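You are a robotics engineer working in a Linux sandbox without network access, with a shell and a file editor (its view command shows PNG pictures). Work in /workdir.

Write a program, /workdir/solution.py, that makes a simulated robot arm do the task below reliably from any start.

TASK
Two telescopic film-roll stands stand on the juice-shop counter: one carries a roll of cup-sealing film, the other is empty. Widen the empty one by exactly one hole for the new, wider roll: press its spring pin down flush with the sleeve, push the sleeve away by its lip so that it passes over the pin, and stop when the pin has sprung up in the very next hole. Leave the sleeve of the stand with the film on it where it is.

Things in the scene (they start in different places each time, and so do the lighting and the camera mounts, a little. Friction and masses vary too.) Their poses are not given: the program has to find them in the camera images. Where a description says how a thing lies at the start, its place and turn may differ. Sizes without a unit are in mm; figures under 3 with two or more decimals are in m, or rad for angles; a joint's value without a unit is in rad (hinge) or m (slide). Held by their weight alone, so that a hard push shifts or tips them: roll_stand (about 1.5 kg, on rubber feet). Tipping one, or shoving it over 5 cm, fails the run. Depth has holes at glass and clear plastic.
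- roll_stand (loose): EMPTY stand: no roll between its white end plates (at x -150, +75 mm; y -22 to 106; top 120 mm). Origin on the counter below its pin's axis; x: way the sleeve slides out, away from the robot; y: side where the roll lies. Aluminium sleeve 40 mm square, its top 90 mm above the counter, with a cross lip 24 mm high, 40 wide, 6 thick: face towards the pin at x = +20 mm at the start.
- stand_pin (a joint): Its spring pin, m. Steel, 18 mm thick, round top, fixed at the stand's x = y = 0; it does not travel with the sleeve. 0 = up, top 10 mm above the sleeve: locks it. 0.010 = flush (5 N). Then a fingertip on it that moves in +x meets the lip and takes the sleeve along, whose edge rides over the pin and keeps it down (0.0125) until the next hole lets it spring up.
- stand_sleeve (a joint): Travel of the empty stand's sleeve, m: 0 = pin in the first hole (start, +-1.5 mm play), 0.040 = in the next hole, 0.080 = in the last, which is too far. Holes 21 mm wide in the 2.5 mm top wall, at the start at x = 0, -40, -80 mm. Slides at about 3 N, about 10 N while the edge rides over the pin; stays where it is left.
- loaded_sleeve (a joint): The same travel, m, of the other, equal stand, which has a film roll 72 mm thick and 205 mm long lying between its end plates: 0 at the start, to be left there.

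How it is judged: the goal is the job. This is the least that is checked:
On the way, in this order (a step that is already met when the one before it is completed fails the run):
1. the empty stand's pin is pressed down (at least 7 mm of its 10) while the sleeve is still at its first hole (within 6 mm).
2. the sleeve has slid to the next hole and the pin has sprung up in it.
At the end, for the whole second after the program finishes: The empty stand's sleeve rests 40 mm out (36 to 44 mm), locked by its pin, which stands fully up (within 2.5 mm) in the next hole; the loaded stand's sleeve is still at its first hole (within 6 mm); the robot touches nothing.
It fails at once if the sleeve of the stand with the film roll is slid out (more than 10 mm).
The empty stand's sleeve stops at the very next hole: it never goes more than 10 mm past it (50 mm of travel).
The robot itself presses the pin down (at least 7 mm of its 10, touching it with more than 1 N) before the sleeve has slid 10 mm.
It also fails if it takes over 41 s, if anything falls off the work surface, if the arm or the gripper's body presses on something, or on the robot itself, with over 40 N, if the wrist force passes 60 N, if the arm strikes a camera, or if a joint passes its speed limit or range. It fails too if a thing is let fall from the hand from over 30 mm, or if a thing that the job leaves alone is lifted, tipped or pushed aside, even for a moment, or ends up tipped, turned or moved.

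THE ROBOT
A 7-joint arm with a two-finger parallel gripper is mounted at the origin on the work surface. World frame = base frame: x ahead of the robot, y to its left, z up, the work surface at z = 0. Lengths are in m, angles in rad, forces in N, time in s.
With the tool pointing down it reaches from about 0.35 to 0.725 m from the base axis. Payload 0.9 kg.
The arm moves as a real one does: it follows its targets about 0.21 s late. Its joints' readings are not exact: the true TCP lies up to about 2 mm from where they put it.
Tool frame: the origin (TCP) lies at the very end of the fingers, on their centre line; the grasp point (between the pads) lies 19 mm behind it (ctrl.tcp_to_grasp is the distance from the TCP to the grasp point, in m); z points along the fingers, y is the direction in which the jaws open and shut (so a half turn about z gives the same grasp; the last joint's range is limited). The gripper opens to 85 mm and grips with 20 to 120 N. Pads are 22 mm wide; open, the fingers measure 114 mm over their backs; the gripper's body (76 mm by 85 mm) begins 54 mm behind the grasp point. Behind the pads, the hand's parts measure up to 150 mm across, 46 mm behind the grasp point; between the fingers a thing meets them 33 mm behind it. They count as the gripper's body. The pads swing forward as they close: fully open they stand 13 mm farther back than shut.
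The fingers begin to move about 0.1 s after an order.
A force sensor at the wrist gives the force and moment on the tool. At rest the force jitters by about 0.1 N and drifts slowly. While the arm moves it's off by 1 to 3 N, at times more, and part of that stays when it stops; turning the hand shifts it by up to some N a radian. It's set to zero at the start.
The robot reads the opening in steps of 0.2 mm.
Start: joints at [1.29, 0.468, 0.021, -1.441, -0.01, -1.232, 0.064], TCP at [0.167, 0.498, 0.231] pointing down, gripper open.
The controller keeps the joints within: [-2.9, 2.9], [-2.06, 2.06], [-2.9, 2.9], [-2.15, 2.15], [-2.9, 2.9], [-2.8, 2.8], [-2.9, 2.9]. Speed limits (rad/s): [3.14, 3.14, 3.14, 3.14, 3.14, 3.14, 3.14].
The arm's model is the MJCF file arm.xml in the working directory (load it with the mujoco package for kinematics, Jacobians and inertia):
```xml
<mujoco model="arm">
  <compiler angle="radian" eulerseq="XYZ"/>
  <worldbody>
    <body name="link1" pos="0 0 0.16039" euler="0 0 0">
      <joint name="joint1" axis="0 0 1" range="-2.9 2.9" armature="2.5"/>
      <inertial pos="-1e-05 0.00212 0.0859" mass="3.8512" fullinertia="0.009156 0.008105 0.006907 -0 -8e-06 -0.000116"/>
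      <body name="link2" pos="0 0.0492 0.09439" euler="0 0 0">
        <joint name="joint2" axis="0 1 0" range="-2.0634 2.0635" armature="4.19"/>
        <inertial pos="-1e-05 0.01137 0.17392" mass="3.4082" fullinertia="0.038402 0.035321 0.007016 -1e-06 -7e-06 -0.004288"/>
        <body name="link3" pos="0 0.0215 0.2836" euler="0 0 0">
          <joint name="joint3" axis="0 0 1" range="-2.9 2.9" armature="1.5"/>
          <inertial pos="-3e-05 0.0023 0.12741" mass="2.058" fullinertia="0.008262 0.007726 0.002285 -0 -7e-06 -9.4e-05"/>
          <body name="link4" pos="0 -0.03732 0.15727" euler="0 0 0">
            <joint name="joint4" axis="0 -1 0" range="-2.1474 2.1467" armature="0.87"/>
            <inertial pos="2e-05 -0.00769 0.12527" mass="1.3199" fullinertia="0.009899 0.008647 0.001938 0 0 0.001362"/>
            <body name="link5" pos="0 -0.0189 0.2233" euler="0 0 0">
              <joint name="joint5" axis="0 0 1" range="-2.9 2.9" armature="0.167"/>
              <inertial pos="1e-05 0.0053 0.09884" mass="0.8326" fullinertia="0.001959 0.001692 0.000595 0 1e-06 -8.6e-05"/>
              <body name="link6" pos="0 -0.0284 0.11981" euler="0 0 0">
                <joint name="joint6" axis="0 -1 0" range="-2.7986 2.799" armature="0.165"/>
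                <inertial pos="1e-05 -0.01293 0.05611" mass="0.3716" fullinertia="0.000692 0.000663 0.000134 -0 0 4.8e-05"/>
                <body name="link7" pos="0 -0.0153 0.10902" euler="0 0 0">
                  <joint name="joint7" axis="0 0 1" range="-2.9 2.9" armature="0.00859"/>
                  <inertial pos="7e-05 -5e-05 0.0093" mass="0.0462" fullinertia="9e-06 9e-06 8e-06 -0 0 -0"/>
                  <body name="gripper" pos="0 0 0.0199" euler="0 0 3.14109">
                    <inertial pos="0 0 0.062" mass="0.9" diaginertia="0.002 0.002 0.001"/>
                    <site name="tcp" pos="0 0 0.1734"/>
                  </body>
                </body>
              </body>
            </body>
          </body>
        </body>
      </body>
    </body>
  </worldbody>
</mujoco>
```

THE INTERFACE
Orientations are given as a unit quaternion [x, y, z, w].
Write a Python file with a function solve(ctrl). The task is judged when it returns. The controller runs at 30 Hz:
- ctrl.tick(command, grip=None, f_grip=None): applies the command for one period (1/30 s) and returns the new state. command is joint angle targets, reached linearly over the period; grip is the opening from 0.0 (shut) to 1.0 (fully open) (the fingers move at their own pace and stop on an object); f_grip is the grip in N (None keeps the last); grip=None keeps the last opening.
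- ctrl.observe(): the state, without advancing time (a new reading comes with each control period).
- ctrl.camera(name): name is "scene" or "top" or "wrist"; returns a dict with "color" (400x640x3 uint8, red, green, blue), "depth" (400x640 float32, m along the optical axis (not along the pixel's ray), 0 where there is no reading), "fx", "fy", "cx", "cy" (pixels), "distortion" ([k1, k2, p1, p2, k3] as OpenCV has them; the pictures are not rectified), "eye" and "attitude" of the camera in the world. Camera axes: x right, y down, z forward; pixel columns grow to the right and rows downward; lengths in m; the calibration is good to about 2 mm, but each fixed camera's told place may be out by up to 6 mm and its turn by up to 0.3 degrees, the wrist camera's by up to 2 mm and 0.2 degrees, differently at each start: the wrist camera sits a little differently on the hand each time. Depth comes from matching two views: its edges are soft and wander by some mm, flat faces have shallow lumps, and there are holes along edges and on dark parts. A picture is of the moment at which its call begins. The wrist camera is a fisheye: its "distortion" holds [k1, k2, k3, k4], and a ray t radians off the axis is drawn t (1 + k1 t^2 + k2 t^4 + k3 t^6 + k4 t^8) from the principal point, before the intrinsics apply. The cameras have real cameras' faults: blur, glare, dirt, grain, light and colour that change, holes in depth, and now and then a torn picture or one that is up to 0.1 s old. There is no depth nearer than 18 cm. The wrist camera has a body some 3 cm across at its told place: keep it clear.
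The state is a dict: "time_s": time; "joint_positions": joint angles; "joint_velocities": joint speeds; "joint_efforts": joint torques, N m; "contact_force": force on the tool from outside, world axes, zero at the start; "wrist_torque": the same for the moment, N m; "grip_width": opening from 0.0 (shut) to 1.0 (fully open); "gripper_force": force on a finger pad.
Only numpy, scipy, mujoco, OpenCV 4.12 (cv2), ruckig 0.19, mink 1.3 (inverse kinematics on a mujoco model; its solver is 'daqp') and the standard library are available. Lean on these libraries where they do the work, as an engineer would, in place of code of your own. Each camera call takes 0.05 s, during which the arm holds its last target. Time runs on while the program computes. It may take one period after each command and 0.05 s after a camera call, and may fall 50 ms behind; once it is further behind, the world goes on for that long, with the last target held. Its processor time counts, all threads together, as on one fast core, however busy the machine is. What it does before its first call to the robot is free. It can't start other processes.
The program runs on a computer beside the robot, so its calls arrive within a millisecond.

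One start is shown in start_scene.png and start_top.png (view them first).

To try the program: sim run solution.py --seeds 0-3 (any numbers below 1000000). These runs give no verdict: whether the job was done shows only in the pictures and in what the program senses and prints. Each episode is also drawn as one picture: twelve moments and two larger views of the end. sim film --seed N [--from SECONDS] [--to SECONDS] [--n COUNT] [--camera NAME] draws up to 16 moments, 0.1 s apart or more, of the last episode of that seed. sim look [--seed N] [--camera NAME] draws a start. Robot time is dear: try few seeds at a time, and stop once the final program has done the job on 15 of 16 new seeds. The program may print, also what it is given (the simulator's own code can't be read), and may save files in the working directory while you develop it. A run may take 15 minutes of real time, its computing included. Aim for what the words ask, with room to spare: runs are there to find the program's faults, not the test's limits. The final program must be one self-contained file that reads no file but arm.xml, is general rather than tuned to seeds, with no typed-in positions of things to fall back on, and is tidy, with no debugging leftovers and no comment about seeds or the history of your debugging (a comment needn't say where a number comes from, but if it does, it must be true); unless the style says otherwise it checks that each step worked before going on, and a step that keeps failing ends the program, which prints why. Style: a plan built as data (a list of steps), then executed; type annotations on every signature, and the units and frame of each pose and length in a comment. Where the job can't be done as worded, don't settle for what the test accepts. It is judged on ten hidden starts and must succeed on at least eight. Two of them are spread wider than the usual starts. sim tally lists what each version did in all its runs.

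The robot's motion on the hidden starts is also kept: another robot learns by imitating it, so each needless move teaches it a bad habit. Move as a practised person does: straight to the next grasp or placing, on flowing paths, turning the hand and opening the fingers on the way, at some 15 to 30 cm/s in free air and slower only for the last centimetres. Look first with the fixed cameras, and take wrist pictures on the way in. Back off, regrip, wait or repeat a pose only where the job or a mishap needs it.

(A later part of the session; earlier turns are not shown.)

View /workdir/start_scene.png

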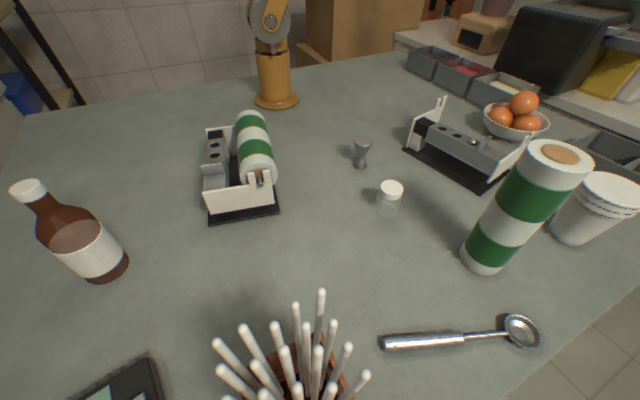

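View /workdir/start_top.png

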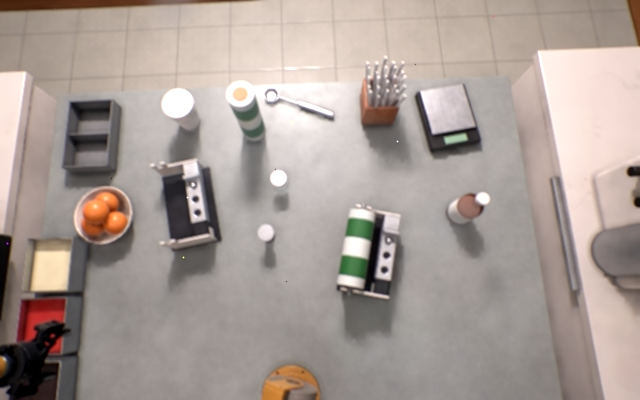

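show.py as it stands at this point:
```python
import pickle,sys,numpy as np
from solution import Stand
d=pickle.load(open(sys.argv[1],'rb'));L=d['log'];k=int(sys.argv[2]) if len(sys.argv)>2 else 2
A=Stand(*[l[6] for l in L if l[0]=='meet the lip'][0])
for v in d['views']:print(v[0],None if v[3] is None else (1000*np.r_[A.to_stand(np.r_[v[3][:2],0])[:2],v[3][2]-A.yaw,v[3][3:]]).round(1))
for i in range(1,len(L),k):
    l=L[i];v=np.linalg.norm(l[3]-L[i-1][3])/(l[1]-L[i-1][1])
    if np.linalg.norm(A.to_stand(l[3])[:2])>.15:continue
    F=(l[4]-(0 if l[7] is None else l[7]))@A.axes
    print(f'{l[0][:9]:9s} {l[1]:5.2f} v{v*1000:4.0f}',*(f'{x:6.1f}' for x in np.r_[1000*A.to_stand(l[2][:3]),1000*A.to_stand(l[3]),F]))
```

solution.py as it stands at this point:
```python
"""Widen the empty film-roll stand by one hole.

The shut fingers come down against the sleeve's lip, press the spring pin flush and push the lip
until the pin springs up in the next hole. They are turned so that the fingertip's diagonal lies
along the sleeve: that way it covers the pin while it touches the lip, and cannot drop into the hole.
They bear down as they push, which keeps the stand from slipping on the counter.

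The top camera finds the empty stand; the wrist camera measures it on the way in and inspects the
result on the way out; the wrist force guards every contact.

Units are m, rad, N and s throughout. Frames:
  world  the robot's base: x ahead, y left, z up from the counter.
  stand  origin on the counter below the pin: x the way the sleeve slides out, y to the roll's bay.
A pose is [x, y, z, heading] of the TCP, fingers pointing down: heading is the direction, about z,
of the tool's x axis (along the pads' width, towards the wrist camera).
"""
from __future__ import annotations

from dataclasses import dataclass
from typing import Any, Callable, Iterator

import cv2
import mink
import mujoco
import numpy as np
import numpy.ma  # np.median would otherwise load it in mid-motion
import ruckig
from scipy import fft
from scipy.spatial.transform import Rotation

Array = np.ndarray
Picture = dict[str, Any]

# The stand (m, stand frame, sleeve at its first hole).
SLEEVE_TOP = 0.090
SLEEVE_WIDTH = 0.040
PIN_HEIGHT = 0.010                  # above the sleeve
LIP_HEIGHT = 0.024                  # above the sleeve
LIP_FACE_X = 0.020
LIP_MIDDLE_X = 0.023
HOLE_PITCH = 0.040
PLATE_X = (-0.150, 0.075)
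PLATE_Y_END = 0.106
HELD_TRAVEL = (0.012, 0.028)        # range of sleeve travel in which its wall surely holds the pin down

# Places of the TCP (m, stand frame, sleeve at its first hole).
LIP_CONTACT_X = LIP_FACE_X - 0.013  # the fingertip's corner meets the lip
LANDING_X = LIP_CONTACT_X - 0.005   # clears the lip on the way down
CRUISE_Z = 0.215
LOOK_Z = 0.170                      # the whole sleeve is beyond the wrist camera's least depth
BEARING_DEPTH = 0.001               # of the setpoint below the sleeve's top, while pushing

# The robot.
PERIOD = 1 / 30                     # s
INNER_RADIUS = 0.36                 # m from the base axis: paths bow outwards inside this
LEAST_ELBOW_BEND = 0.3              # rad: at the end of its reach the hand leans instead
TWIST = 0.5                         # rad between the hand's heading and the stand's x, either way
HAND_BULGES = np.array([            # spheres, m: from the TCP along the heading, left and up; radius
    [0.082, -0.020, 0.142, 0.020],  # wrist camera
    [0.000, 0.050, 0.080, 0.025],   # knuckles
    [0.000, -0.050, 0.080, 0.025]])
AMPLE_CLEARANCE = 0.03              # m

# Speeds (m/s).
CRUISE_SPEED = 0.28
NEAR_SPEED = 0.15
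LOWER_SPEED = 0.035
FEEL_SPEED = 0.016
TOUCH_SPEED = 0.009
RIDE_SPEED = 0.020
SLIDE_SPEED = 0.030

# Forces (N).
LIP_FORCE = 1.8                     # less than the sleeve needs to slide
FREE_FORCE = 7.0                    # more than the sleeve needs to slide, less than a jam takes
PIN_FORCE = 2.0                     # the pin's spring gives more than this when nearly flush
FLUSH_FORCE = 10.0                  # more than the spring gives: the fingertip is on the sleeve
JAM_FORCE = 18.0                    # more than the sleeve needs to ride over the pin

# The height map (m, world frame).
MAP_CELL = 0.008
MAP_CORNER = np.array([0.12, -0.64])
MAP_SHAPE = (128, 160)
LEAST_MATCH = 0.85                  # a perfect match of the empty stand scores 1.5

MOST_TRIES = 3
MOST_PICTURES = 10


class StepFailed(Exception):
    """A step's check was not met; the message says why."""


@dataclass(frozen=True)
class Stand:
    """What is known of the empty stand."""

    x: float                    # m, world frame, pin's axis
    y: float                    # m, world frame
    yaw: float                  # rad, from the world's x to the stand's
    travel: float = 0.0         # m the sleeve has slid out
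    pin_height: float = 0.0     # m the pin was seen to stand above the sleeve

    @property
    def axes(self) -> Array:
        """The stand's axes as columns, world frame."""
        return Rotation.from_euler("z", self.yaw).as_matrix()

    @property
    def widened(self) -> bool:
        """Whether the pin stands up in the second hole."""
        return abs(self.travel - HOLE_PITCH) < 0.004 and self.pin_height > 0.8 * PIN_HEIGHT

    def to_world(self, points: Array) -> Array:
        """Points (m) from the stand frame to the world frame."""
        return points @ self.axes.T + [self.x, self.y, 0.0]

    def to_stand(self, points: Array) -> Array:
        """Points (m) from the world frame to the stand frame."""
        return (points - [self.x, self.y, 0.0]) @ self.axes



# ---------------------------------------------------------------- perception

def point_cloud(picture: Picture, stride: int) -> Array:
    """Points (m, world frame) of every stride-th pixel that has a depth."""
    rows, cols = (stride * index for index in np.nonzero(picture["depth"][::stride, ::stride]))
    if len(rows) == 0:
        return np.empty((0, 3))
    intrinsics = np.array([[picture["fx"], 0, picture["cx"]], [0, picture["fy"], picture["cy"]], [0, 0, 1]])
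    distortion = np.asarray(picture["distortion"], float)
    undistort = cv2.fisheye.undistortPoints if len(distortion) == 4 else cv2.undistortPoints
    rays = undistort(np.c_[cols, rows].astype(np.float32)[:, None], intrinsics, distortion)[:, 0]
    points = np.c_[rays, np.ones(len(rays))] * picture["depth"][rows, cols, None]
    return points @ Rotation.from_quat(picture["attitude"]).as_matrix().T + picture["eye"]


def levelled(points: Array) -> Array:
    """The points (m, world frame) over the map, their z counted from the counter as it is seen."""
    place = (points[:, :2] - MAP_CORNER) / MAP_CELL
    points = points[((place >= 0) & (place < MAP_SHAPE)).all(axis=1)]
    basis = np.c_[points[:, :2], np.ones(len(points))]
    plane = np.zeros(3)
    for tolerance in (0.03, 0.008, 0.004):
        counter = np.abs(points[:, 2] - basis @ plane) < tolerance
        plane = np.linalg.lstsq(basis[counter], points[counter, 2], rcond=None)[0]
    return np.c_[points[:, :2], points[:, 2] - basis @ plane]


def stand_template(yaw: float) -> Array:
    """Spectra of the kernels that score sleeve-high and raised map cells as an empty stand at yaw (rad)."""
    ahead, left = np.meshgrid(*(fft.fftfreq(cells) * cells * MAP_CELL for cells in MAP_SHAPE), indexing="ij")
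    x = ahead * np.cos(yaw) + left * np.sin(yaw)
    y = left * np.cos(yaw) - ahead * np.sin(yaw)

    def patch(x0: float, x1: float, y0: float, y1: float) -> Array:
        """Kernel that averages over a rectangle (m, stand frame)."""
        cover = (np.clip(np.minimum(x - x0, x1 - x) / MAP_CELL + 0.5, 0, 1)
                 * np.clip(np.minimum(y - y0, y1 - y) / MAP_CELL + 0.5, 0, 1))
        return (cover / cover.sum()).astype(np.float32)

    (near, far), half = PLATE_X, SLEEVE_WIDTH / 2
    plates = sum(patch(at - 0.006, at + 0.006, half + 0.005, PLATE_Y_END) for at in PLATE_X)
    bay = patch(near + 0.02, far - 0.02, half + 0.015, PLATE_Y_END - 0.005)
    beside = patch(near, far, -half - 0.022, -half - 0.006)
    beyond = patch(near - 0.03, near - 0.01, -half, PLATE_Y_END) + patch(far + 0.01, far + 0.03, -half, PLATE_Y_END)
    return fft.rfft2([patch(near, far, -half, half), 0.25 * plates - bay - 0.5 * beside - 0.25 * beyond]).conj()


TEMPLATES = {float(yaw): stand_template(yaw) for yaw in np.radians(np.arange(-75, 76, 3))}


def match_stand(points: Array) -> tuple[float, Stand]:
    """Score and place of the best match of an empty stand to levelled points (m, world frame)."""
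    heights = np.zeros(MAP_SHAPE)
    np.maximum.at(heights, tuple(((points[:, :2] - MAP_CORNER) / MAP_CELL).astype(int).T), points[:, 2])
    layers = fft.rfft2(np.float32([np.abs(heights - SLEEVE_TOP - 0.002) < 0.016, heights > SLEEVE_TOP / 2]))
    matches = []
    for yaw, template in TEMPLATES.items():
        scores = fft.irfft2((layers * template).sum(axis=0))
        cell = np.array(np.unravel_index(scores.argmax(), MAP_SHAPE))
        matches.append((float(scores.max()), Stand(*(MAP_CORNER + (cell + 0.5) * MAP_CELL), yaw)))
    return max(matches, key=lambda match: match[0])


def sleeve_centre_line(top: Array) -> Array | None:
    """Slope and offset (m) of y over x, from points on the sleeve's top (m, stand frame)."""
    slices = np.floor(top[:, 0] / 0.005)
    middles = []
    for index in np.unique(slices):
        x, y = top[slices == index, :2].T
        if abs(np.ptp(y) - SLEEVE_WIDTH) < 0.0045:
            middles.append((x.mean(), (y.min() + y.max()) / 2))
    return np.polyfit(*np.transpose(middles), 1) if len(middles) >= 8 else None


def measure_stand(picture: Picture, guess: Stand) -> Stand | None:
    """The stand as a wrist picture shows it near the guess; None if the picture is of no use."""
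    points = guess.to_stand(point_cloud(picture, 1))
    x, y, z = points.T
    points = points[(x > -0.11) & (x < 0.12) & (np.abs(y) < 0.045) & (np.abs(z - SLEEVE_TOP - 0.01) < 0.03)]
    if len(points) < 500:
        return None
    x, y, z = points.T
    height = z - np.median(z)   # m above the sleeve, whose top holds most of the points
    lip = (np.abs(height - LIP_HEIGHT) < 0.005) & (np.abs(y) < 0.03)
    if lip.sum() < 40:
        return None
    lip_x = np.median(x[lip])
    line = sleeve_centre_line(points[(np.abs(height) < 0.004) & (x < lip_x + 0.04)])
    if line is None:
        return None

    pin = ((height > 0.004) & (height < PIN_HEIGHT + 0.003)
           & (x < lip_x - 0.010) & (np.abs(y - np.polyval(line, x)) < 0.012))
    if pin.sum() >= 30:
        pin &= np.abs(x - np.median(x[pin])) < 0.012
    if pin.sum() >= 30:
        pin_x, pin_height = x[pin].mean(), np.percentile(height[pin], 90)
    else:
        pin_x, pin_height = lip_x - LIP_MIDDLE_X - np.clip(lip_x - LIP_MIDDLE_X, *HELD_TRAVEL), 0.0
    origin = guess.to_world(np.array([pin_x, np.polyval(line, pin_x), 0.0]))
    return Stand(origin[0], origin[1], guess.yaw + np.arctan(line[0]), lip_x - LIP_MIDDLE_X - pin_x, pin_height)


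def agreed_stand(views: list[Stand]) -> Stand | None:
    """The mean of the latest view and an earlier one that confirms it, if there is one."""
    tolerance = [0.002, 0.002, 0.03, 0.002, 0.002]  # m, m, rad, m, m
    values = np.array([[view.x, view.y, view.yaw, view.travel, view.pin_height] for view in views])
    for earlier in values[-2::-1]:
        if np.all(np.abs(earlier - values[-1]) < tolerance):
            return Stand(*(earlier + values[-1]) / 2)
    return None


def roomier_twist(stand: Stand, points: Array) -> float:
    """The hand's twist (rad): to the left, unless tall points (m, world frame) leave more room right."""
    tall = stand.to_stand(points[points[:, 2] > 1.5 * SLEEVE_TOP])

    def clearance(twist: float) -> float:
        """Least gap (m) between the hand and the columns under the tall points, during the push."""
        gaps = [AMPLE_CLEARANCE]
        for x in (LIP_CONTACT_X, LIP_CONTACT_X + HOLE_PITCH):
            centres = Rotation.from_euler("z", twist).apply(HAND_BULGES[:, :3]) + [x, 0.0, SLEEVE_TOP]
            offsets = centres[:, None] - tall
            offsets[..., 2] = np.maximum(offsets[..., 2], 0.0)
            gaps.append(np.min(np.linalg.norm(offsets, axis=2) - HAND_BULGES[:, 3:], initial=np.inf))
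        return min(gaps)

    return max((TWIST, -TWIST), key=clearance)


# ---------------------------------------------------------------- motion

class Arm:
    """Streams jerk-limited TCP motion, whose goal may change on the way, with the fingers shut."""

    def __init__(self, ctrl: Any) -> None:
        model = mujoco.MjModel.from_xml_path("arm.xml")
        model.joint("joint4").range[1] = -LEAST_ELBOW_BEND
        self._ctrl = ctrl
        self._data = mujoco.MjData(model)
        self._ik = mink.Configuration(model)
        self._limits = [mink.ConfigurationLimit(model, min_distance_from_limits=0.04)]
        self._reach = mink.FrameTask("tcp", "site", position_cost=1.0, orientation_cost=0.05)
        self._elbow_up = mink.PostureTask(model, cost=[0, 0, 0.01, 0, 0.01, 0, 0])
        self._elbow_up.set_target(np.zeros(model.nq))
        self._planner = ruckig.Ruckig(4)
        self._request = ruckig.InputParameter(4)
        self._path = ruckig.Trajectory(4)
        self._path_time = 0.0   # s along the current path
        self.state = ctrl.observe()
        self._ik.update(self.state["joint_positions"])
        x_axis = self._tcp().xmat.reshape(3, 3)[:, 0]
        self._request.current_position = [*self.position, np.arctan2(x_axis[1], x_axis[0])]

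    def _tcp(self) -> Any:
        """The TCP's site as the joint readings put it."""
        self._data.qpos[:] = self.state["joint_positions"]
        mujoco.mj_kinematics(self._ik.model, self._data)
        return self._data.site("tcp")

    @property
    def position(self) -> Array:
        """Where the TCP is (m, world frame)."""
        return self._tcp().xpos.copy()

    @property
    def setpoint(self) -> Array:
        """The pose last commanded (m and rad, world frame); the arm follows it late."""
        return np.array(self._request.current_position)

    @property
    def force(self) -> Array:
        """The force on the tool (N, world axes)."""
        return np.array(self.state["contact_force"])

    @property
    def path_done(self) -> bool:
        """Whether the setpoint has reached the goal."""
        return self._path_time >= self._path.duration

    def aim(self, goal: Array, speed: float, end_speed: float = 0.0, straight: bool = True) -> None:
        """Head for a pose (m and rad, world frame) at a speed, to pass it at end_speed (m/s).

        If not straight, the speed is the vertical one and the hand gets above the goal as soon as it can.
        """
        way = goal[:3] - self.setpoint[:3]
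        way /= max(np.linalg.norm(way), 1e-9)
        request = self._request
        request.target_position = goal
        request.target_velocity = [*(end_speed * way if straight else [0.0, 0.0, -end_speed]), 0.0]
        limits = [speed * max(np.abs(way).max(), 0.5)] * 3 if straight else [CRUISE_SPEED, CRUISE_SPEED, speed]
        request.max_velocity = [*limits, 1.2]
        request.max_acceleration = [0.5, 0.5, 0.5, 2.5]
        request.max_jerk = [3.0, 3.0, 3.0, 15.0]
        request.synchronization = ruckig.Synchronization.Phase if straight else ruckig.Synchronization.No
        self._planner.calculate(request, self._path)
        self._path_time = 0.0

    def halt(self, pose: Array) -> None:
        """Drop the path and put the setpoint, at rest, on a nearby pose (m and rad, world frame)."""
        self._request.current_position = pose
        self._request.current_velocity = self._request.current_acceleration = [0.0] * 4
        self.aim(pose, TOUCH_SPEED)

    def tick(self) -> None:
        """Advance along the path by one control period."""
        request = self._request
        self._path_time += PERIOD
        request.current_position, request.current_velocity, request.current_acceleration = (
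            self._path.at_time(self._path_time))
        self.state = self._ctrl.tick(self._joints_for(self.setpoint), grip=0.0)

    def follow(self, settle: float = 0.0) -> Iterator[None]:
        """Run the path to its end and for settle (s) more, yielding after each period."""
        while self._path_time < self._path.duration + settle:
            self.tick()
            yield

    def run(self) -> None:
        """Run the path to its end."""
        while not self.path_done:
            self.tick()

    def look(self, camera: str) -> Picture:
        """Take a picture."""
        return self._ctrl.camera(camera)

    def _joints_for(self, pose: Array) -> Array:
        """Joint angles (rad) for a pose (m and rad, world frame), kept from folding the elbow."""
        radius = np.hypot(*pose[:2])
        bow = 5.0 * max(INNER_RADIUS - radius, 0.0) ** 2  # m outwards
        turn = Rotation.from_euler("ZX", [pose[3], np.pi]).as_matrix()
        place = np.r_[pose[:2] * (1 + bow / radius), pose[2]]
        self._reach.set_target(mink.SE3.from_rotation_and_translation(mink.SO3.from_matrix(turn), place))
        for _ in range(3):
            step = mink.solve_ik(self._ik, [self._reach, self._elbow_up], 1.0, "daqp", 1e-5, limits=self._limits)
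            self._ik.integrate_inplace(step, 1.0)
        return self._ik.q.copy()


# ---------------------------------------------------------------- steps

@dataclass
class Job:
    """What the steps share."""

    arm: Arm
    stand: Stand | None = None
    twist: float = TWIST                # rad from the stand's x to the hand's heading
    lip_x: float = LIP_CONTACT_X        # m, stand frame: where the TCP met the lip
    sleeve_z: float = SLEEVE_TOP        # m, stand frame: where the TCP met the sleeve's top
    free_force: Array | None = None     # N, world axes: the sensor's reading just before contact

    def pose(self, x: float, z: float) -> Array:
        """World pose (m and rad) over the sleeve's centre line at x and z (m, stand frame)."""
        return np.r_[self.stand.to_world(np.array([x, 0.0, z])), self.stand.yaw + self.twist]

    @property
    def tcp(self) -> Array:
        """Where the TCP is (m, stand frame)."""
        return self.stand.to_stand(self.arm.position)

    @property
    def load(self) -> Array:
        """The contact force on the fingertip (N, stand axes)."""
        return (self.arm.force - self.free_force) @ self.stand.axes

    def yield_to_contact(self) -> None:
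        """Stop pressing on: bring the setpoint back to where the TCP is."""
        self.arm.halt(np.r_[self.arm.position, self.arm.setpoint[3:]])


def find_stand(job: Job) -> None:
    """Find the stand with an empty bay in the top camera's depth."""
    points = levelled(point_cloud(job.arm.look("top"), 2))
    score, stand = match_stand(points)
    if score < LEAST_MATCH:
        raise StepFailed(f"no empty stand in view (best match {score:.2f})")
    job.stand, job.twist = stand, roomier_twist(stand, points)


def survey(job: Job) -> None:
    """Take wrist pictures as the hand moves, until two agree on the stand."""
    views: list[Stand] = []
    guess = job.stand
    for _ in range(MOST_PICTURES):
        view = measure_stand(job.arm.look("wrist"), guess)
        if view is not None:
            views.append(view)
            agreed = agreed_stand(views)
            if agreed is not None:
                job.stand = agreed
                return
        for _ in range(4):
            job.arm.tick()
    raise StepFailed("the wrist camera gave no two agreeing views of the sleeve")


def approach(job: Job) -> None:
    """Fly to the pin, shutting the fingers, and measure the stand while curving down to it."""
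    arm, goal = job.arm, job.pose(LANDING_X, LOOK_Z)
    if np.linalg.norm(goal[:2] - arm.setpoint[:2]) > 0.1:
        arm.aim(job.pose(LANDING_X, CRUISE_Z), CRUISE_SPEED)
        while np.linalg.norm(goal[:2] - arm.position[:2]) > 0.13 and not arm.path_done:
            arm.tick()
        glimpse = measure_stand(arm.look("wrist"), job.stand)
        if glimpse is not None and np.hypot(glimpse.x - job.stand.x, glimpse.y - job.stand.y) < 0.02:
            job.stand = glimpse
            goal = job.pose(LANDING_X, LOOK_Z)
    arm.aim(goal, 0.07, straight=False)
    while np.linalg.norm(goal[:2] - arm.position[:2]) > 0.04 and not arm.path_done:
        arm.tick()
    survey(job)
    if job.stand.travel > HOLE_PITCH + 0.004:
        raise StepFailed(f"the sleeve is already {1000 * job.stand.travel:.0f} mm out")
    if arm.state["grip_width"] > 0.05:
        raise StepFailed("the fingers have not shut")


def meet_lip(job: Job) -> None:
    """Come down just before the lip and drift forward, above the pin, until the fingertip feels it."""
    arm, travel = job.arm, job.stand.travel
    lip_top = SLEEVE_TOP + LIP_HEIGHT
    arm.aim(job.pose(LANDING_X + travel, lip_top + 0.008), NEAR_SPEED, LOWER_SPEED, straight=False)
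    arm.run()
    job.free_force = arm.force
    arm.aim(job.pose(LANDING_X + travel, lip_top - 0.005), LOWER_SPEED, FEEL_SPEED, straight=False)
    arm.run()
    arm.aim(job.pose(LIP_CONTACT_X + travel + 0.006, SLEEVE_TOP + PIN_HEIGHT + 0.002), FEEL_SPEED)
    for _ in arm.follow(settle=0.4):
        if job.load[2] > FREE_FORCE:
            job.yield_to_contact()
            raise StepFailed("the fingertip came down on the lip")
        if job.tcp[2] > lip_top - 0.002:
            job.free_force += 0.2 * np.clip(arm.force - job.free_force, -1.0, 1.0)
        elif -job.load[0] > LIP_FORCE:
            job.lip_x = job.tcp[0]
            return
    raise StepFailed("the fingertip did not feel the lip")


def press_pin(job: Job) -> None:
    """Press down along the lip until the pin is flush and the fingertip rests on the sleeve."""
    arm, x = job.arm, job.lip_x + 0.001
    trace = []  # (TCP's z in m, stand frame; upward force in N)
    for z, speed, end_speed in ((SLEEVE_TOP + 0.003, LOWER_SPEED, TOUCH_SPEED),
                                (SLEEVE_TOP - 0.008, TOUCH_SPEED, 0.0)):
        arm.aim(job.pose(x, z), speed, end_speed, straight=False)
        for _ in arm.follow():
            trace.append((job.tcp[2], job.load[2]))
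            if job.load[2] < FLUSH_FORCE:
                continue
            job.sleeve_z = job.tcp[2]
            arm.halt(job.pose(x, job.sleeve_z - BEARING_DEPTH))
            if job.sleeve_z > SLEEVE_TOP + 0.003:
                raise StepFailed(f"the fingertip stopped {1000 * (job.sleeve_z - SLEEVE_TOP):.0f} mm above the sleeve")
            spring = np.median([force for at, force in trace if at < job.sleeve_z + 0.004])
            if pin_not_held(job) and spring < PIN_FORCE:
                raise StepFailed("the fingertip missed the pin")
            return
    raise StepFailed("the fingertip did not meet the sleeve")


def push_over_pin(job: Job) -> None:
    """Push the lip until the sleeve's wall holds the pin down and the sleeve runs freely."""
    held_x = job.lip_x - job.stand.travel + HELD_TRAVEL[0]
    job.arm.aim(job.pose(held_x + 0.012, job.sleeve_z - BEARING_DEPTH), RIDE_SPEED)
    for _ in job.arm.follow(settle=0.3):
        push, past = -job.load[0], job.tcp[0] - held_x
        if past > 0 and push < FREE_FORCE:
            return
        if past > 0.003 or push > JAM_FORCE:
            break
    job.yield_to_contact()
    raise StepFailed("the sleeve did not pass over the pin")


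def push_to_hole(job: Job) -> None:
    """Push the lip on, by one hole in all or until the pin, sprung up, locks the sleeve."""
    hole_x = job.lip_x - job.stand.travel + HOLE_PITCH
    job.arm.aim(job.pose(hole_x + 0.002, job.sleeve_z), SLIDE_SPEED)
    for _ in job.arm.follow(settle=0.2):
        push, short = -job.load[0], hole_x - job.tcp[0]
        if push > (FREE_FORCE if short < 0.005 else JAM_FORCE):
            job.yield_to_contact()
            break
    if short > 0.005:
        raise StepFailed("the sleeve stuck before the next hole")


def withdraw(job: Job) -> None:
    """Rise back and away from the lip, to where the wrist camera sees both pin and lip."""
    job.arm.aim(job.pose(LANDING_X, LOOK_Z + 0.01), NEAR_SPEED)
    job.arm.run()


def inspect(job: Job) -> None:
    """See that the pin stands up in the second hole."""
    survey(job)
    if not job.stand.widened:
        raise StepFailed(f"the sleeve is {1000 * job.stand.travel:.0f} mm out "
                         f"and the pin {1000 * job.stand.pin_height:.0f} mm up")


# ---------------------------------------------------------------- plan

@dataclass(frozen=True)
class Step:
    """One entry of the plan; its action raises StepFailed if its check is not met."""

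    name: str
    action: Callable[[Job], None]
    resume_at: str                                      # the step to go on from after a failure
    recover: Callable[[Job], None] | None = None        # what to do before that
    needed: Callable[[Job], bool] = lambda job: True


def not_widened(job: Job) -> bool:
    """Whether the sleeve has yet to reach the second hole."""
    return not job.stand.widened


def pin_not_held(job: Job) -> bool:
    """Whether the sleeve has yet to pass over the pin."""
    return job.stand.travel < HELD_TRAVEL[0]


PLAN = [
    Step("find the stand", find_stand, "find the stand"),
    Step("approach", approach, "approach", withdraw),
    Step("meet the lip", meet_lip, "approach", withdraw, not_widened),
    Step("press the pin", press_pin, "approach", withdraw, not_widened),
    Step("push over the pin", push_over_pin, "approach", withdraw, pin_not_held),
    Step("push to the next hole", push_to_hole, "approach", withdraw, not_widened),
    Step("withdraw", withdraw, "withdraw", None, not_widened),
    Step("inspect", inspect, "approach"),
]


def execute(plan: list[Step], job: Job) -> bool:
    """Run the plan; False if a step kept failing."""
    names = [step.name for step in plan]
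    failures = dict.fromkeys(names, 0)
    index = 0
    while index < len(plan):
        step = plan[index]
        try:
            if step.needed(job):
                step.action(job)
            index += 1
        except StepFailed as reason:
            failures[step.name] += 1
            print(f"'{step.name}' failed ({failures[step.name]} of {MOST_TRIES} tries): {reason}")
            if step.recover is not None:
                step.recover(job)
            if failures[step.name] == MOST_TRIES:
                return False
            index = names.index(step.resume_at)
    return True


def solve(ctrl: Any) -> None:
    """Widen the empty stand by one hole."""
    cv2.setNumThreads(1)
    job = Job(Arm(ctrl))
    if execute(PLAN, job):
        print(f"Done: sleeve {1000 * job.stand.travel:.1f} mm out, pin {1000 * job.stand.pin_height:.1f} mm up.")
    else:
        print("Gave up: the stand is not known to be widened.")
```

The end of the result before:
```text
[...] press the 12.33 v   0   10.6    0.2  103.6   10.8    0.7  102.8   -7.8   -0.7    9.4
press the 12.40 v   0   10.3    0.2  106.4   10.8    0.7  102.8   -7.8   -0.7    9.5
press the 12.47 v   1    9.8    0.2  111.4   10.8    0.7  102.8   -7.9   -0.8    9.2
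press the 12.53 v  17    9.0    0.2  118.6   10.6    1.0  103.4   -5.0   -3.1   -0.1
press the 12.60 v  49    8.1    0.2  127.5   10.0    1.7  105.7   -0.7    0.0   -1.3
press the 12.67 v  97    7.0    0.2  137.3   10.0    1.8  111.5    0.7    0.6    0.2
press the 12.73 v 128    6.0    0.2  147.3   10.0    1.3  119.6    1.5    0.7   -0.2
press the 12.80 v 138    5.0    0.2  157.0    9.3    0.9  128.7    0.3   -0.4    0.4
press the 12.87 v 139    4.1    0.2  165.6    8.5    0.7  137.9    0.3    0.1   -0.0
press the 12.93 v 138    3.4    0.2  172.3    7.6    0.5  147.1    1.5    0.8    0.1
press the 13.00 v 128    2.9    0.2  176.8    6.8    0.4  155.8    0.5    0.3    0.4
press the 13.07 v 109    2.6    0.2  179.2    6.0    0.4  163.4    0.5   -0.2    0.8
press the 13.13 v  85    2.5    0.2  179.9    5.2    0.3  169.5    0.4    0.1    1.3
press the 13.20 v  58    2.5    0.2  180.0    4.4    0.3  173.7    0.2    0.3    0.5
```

```bash
cd /workdir; python - <<'E'
s=open('solution.py').read()
def rep(a,b):
    global s
    assert s.count(a)==1,a
    s=s.replace(a,b)
def between(a,b,new):
    global s
    i=s.index(a);j=s.index(b,i);s=s[:i]+new+s[j:]
rep("LIP_FACE_X - 0.013  #","LIP_FACE_X - 0.012  #")
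rep("FEEL_SPEED = 0.016","FEEL_SPEED = 0.013")
rep("FLUSH_FORCE = 10.0 ","FLUSH_FORCE = 7.5  ")
rep("\n# The height map","PAD_FRICTION = 1.1                  # N of rub for each N with which the pad leans on the lip\n\n# The height map")
rep("[0.5, 0.5, 0.5, 2.5]","[0.5 if straight else 0.9] * 2 + [0.5, 2.5]")
rep("[3.0, 3.0, 3.0, 15.0]","[3.0 if straight else 6.0] * 2 + [3.0, 15.0]")
rep("> 0.13 and","> 0.14 and")
rep("lip_top - 0.005)","lip_top - 0.003)")
rep("travel + 0.006, SLEEVE_TOP","travel + 0.005, SLEEVE_TOP")
rep('''            job.lip_x = job.tcp[0]
''','''            job.lip_x = job.tcp[0]
            arm.halt(job.pose(job.lip_x - 0.0005, arm.setpoint[2]))
''')
between('def press_pin','def push_over_pin','''def press_pin(job: Job) -> None:
    """Press down along the lip until the pin is flush and the fingertip rests on the sleeve."""
    arm = job.arm
    furthest_x = job.lip_x  # m, stand frame: touching the lip takes up some of the sleeve's play
    arm.aim(job.pose(job.lip_x - 0.0005, SLEEVE_TOP + 0.004), 0.025, TOUCH_SPEED, straight=False)
    for _ in arm.follow():
        furthest_x = max(furthest_x, job.tcp[0])
        if job.load[2] > JAM_FORCE:
            job.yield_to_contact()
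            raise StepFailed("the pin does not give")

    x = furthest_x + 0.0015
    trace = []  # (TCP's z in m, stand frame; upward force in N)
    arm.aim(job.pose(x, SLEEVE_TOP - 0.008), TOUCH_SPEED, straight=False)
    for _ in arm.follow():
        trace.append((job.tcp[2], job.load[2]))
        if job.load[2] - PAD_FRICTION * np.clip(-job.load[0], 0.0, FREE_FORCE) > FLUSH_FORCE:
            break
    else:
        raise StepFailed("the fingertip did not meet the sleeve")
    job.sleeve_z = job.tcp[2]
    arm.halt(job.pose(x, job.sleeve_z - BEARING_DEPTH))
    if job.sleeve_z > SLEEVE_TOP + 0.003:
        raise StepFailed(f"the fingertip stopped {1000 * (job.sleeve_z - SLEEVE_TOP):.0f} mm above the sleeve")
    spring = np.median([force for z, force in trace if z < job.sleeve_z + 0.004])
    if pin_not_held(job) and spring < PIN_FORCE:
        raise StepFailed("the fingertip missed the pin")


''')
open('solution.py','w').write(s)
E
cat solution.py tail.py > dbg.py; sim run dbg.py --seeds 2-3 | grep -v drawn;  python show.py data/run_0.540* | grep -v ^with|head -130|tail -n +30; python show.py data/run_0.404* |grep -v -e ^with|head -130
```

```text
seed 2: ran (10.3 s)
  peaks (forces smoothed over 0.04 s; joint_speed as a share of its limit): {'wrist_N': 20.07, 'joint_speed': 0.19}
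  printed:
    Done: sleeve 40.4 mm out, pin 9.7 mm up.
    data/run_0.540_0.140_-0.26.pkl twist 0.5 pics aaaii start travel 0.6 sleeve_z 89.6 lip_x 9.2 shift [0.7 0.1]
seed 3: ran (11.27 s)
  peaks (forces smoothed over 0.04 s; joint_speed as a share of its limit): {'wrist_N': 22.9, 'joint_speed': 0.28}
  printed:
    Done: sleeve 40.0 mm out, pin 9.7 mm up.
    data/run_0.404_-0.212_0.37.pkl twist 0.5 pics aaaii start travel -0.9 sleeve_z 89.6 lip_x 7.0 shift [0.1 0.1]
2 run
meet the   3.60 v  37    3.6    0.0  111.2    3.8   -0.1  117.2    0.2    0.2    0.9
meet the   3.67 v  32    3.6   -0.0  110.4    3.7   -0.2  115.0    0.3   -0.3    0.8
meet the   3.73 v  25    4.0   -0.1  109.9    3.7   -0.2  113.3   -0.0    0.0    0.3
meet the   3.80 v  17    4.7   -0.0  109.4    3.7   -0.2  112.0    0.1    0.5    0.6
meet the   3.87 v  14    5.3   -0.0  108.9    4.0   -0.2  111.1    0.2    0.3    0.7
meet the   3.93 v  14    6.0   -0.0  108.3    4.2   -0.4  110.2    0.4    0.5    0.5
meet the   4.00 v  15    6.6   -0.0  107.8    4.4   -0.6  109.2    0.3    0.7    0.3
meet the   4.07 v  16    7.2   -0.0  107.2    4.4   -0.9  108.2    0.8    0.2   -0.0
meet the   4.13 v  14    7.9   -0.0  106.7    4.5   -1.2  107.3   -0.1   -0.0    0.3
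meet the   4.20 v  16    8.5   -0.0  106.2    5.3   -1.1  106.9   -0.1    0.3    0.4
meet the   4.27 v  17    9.2    0.0  105.6    6.4   -0.9  106.6    0.5    0.5    0.3
meet the   4.33 v  15    9.8    0.0  105.1    7.4   -0.6  106.3    0.5    0.4    0.2
meet the   4.40 v  14   10.5    0.0  104.6    8.2   -0.5  105.9    0.0    0.2    0.2
meet the   4.47 v  12   11.1    0.0  104.0    9.0   -0.4  105.4   -0.8    0.5    1.2
press the  4.53 v  10    8.7    0.0  103.7    9.4   -0.3  105.0   -2.7   -0.2    2.8
press the  4.60 v   7    8.7    0.0  103.3    9.6   -0.3  104.5   -2.1    0.2    2.3
press the  4.67 v   7    8.7    0.0  101.9    9.9   -0.2  104.5   -2.3   -0.8    3.0
press the  4.73 v   6    8.7    0.0  100.2   10.3    0.0  104.4   -2.5   -2.3    3.1
press the  4.80 v  13    8.7    0.0   98.5   10.4    0.1  103.8   -3.1   -0.5    3.8
press the  4.87 v  21    8.7    0.0   96.9   10.3    0.1  102.5   -3.0    0.0    3.8
press the  4.93 v  27    8.7    0.0   95.3   10.2    0.0  100.7   -2.4    0.1    2.4
press the  5.00 v  25    8.7    0.0   94.3   10.1   -0.0   99.0   -1.9    0.0    3.7
press the  5.07 v  20    8.8   -0.0   93.7   10.1   -0.0   97.6   -1.5    0.3    4.5
press the  5.13 v  18    9.7   -0.3   93.1   10.1   -0.1   96.4   -1.1    0.2    4.7
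press the  5.20 v  15   11.3   -0.2   92.5   10.0   -0.0   95.3   -0.9    0.6    4.5
press the  5.27 v  17   11.9   -0.0   91.9   10.0   -0.1   94.3   -0.3    0.7    5.1
press the  5.33 v  20   11.9    0.0   91.3    9.9   -0.0   92.9    0.8    0.7    4.3
press the  5.40 v  15   11.9    0.0   90.7    9.9   -0.1   91.8    0.6    1.0    4.8
press the  5.47 v   9   11.9    0.0   90.1   10.0    0.0   91.2   -0.9    0.0    6.2
press the  5.53 v   8   11.9    0.0   89.5   10.0    0.0   90.6   -1.1    0.3    6.5
press the  5.60 v   7   11.9    0.0   88.9   10.0    0.0   90.1   -1.8    0.2    7.3
press the  5.67 v   7   11.9    0.0   88.3   10.1    0.1   89.7   -2.3   -0.6    8.9
push over  5.73 v   1   11.9    0.0   88.6   10.2    0.1   89.6   -2.9   -1.5   13.7
push over  5.80 v   1   12.4    0.0   88.6   10.2    0.1   89.6   -3.4   -2.1   14.7
push over  5.87 v   2   13.6    0.0   88.6   10.3    0.1   89.5   -4.1   -1.8   15.7
push over  5.93 v   6   14.9    0.0   88.6   10.6    0.1   89.5   -6.5   -2.6   17.3
push over  6.00 v  16   16.3    0.0   88.6   11.5    0.1   89.5   -6.2   -3.4   17.4
push over  6.07 v  18   17.6    0.0   88.6   12.7    0.2   89.5   -5.7   -3.3   17.1
push over  6.13 v  12   18.9    0.0   88.6   13.6    0.1   89.4   -7.4   -2.4   18.1
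push over  6.20 v  14   20.3   -0.0   88.6   14.5    0.1   89.4   -7.9   -2.3   18.4
push over  6.27 v  23   21.6   -0.0   88.6   15.9    0.2   89.4   -6.2   -4.0   17.6
push over  6.33 v  26   22.9    0.0   88.6   17.6    0.2   89.4   -5.0   -3.4   16.3
push over  6.40 v  25   24.3    0.0   88.6   19.3    0.2   89.4   -4.1   -4.0   15.5
push over  6.47 v  22   25.6    0.0   88.6   20.9    0.2   89.4   -3.6   -3.2   15.7
push to t  6.53 v  21   27.1   -0.0   88.7   22.3    0.2   89.4   -2.9   -3.6   15.3
push to t  6.60 v  21   29.0   -0.0   88.7   23.6    0.2   89.4   -3.7   -3.9   15.0
push to t  6.67 v  22   31.0    0.0   88.8   25.1    0.2   89.4   -4.0   -3.7   14.5
push to t  6.73 v  25   33.0    0.0   88.9   26.7    0.2   89.4   -3.1   -3.0   14.3
push to t  6.80 v  27   35.0    0.1   88.9   28.5    0.2   89.4   -3.1   -2.8   14.3
push to t  6.87 v  28   37.0    0.1   89.0   30.3    0.2   89.5   -3.4   -3.1   14.6
push to t  6.93 v  28   39.0    0.1   89.1   32.2    0.2   89.5   -3.6   -3.2   14.3
push to t  7.00 v  29   41.0    0.2   89.2   34.1    0.2   89.5   -3.2   -3.3   13.6
push to t  7.07 v  29   43.0    0.2   89.2   36.1    0.2   89.5   -3.8   -3.2   13.3
push to t  7.13 v  32   45.0    0.2   89.3   38.1    0.2   89.5   -2.1   -3.5   12.5
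push to t  7.20 v  33   46.9    0.3   89.4   40.3    0.2   89.5   -1.8   -3.8   11.7
push to t  7.27 v  38   48.9    0.3   89.5   42.8    0.2   89.5    0.4   -4.1   10.3
push to t  7.33 v  48   50.3    0.2   89.5   46.0    0.3   89.6    2.6   -3.5    6.2
push to t  7.40 v  12   50.6    0.0   89.6   47.0    0.1   89.5   -2.6   -0.9   10.0
push to t  7.47 v  15   50.6    0.0   89.6   47.9    0.2   89.5   -2.3   -1.8   10.2
push to t  7.53 v  12   50.6    0.0   89.6   48.8    0.1   89.5   -2.2   -1.6   10.0
push to t  7.60 v   7   50.6    0.0   89.6   49.4    0.2   89.5   -2.3   -1.4    9.8
inspect    8.85 v  37    3.0    0.0  180.0    4.6    0.2  177.5   -0.1    0.1    0.6
inspect    8.92 v  15    3.0    0.0  180.0    3.9    0.1  178.4    0.1    0.3    0.2
approach [-0.  -0.1 10.5 -0.3 10.1]
approach [ 0.  -0.2  0.2 -0.7  9.6]
approach [-0.   0.2 -0.2 -1.   9.7]
inspect [ 0.2  0.2 -3.2 39.8  9.6]
inspect [-0.1 -0.1 -1.4 40.2  9.7]
approach   2.72 v 277    7.5   89.9  217.1   11.6  147.3  219.3    0.9   -0.1   -0.7
approach   2.78 v 278    6.8   71.4  216.7   10.7  128.8  218.9   -0.4   -1.2   -0.2
approach   2.90 v 236    6.2   53.2  216.2    9.3   98.3  218.3   -0.9   -0.0   -1.6
approach   2.97 v 215    6.5   35.4  214.8    8.3   83.9  217.9    0.1   -0.9   -1.0
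approach   3.03 v 230    6.6   20.1  211.8    7.9   68.9  217.6   -0.9   -0.4   -0.6
approach   3.10 v 238    5.8    9.3  207.5    7.9   53.1  216.6   -2.1    0.6   -0.5
approach   3.17 v 221    4.1    3.0  202.8    7.8   38.1  214.6    0.0    0.3   -0.3
approach   3.28 v 140    3.2    0.4  198.2    5.4   19.1  208.9    0.6   -1.1   -0.3
approach   3.35 v 111    3.0   -0.1  193.5    4.5   12.1  205.5   -0.4   -1.0   -0.5
meet the   3.47 v  67    2.7   -0.1  188.7    3.5    5.0  199.3   -0.5   -0.1   -0.3
meet the   3.53 v  56    2.1   -0.0  183.0    3.8    2.5  196.4   -0.3    0.4   -0.1
meet the   3.60 v  59    2.1    0.0  175.6    4.7    0.3  193.3   -0.2   -0.2    0.7
meet the   3.67 v  82    2.1    0.0  166.5    4.4   -0.3  188.4    0.2   -0.4    0.8
meet the   3.73 v 106    2.1    0.0  156.7    3.8   -0.3  181.7   -0.0   -0.4    1.1
meet the   3.80 v 123    2.1    0.0  147.0    3.3   -0.3  173.7    0.8    0.6   -0.1
meet the   3.87 v 131    2.1    0.0  138.4    3.2   -0.3  165.1    0.0    0.5   -0.2
meet the   3.93 v 133    2.1    0.0  131.6    3.1   -0.3  156.2    0.5    0.4    0.8
meet the   4.00 v 126    2.1    0.0  126.9    3.0   -0.3  147.7   -0.1   -1.1    0.4
meet the   4.07 v 109    2.1    0.0  123.8    2.8   -0.1  140.1    0.2   -0.8   -0.2
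meet the   4.13 v  87    2.1    0.0  121.4    2.6   -0.0  133.9    0.4   -0.3   -0.8
meet the   4.20 v  67    2.1    0.0  119.1    2.5    0.0  129.2    0.6   -0.1    0.3
meet the   4.27 v  52    2.1    0.0  116.8    2.4   -0.0  125.5    0.2   -0.0    0.5
meet the   4.33 v  44    2.1    0.0  114.4    2.4   -0.1  122.5   -0.8   -0.4    0.2
meet the   4.40 v  40    2.1    0.0  112.4    2.4   -0.1  119.8   -0.3    0.0    0.9
meet the   4.47 v  37    2.1    0.0  111.2    2.3   -0.1  117.2   -0.3    0.3    1.1
meet the   4.53 v  32    2.1    0.0  110.4    2.1   -0.1  115.0   -0.6    0.6    0.5
meet the   4.60 v  25    2.6    0.1  109.9    2.1   -0.1  113.3   -0.3    0.2    0.6
meet the   4.67 v  18    3.2    0.1  109.4    2.1   -0.1  112.0   -0.0   -0.0    0.4
meet the   4.73 v  13    3.9    0.0  108.9    2.2   -0.2  111.1   -0.1    0.0    0.2
meet the   4.80 v  12    4.5    0.0  108.4    2.4   -0.4  110.3   -0.2   -0.0   -0.1
meet the   4.87 v  12    5.2    0.0  107.8    2.5   -0.5  109.6   -0.1    0.3    0.3
meet the   4.93 v  12    5.8    0.0  107.3    2.6   -0.6  108.8   -0.2   -0.1    0.1
meet the   5.00 v  13    6.5    0.0  106.7    2.9   -0.4  108.0   -0.3   -0.2    0.1
meet the   5.07 v  15    7.1    0.0  106.2    3.4   -0.0  107.3    0.2   -0.6    0.4
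meet the   5.13 v  15    7.7   -0.0  105.7    3.9    0.5  106.6    0.2   -0.3    0.2
meet the   5.20 v  15    8.4   -0.0  105.1    4.7    0.7  105.9   -0.4   -0.1    0.1
meet the   5.27 v  18    9.0   -0.0  104.6    5.8    0.6  105.6    0.1   -0.4   -0.0
meet the   5.33 v  14    9.7   -0.0  104.0    6.8    0.4  105.2   -1.5    0.1    1.5
press the  5.40 v  10    6.5    0.0  103.7    7.3    0.4  104.8   -2.7   -0.2    3.2
press the  5.47 v   8    6.5    0.0  103.3    7.7    0.3  104.5   -2.8    0.6    2.6
press the  5.53 v   6    6.5    0.0  101.9    8.0    0.0  104.4   -2.6    1.8    2.3
press the  5.60 v   9    6.5    0.0  100.2    8.4   -0.3  104.2   -2.5    1.8    2.2
press the  5.67 v  15    6.5    0.0   98.5    8.6   -0.6  103.4   -2.6    0.4    3.2
press the  5.73 v  21    6.5    0.0   96.9    8.7   -0.7  102.2   -2.6   -0.4    3.2
press the  5.80 v  26    6.5    0.0   95.3    8.5   -0.5  100.5   -1.3   -0.3    1.3
press the  5.87 v  24    6.5    0.0   94.3    8.4   -0.3   98.8   -0.2    0.2    2.9
press the  5.93 v  21    6.5    0.0   93.7    8.3   -0.4   97.4    0.8    0.5    3.2
press the  6.00 v  18    7.6    0.3   93.1    8.2   -0.4   96.2    1.1    0.3    3.0
press the  6.07 v  14    9.4    0.3   92.5    8.2   -0.4   95.2    1.6    0.1    3.6
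press the  6.13 v  13   10.2    0.0   91.9    8.2   -0.4   94.3    1.8    0.0    3.8
press the  6.20 v  16   10.2   -0.0   91.3    8.1   -0.3   93.3    1.8   -0.2    4.1
press the  6.27 v  14   10.2   -0.0   90.7    8.1   -0.3   92.4    2.1    0.2    4.2
press the  6.33 v  11   10.2   -0.0   90.1    8.2   -0.3   91.6    1.9   -0.1    4.1
press the  6.40 v  10   10.2   -0.0   89.5    8.3   -0.2   90.9    1.0   -0.7    4.5
press the  6.47 v   8   10.2   -0.0   88.9    8.4   -0.2   90.4   -1.3   -1.6    6.1
press the  6.53 v   7   10.2   -0.0   88.3    8.5   -0.2   89.9   -2.8   -1.3    7.2
press the  6.60 v   4   10.2   -0.0   87.7    8.5   -0.2   89.6   -3.2   -0.0   14.3
push over  6.67 v   1   10.4    0.0   88.6    8.6   -0.3   89.6   -3.6    1.2   17.0
push over  6.73 v   1   11.3    0.0   88.6    8.6   -0.3   89.6   -3.9    1.1   17.0
push over  6.80 v   1   12.6    0.0   88.6    8.7   -0.3   89.6   -4.8   -0.3   17.4
push over  6.87 v   3   14.0    0.0   88.6    8.9   -0.3   89.5   -6.1    0.2   19.6
push over  6.93 v  11   15.3    0.0   88.6    9.5   -0.3   89.4   -6.6    1.5   21.5
push over  7.00 v  19   16.6    0.0   88.6   10.7   -0.3   89.5   -5.4    2.0   20.9
push over  7.07 v  16   18.0    0.0   88.6   11.9   -0.3   89.4   -6.9    1.1   20.9
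push over  7.13 v  10   19.3    0.0   88.6   12.7   -0.3   89.4   -8.3    0.9   21.0
push over  7.20 v  19   20.6    0.0   88.6   13.7   -0.3   89.4   -7.4    1.8   21.3
push over  7.27 v  24   22.0    0.0   88.6   15.3   -0.4   89.4   -6.2    2.4   20.5
push over  7.33 v  24   23.3    0.0   88.6   16.9   -0.4   89.4   -5.4    2.8   20.3
push over  7.40 v  24   24.6    0.0   88.6   18.5   -0.4   89.4   -4.2    3.3   19.2
push over  7.47 v  22   26.0    0.0   88.6   20.0   -0.4   89.4   -3.7    3.3   19.4
push to t  7.53 v  21   27.5    0.0   88.7   21.4   -0.4   89.4   -3.4    2.6   19.0
push to t  7.60 v  20   29.4    0.0   88.8   22.7   -0.4   89.4   -4.1    2.8   19.0
push to t  7.67 v  23   31.4   -0.0   88.8   24.2   -0.4   89.4   -4.3    2.5   18.6
push to t  7.73 v  25   33.4   -0.1   88.9   25.9   -0.4   89.4   -4.0    2.4   18.2
push to t  7.80 v  27   35.4   -0.1   89.0   27.6   -0.4   89.5   -4.6    2.0   17.8
push to t  7.87 v  28   37.3   -0.1   89.1   29.4   -0.4   89.5   -4.4    2.1   17.5
push to t  7.93 v  29   39.3   -0.2   89.1   31.3   -0.4   89.5   -4.3    2.7   17.1
push to t  8.00 v  29   41.3   -0.2   89.2   33.2   -0.4   89.5   -4.3    2.4   16.3
push to t  8.07 v  29   43.3   -0.2   89.3   35.2   -0.5   89.5   -3.6    2.3   15.8
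push to t  8.13 v  31   45.3   -0.3   89.4   37.2   -0.5   89.5   -3.6    2.4   14.9
push to t  8.20 v  33   47.3   -0.3   89.4   39.4   -0.5   89.5   -2.6    3.0   13.7
push to t  8.27 v  38   49.0   -0.3   89.5   41.7   -0.5   89.5    0.9    4.6   12.6
push to t  8.33 v  43   49.8   -0.0   89.6   44.7   -0.6   89.6    1.3    3.9   10.2
push to t  8.40 v  14   49.9   -0.0   89.6   45.7   -0.4   89.5   -3.1   -0.1   12.2
push to t  8.47 v  12   49.9   -0.0   89.6   46.6   -0.4   89.5   -2.7    0.5   11.8
push to t  8.53 v   9   49.9   -0.0   89.6   47.2   -0.4   89.5   -2.7    0.3   11.2
push to t  8.60 v   5   49.9   -0.0   89.6   47.6   -0.4   89.5   -2.6    0.4   11.0
inspect    9.85 v  21    3.0    0.0  180.0    3.8    0.2  177.7   -0.2   -0.5    0.5
inspect    9.92 v  12    3.0    0.0  180.0    3.4    0.2  178.5   -0.1   -0.1    0.4
```

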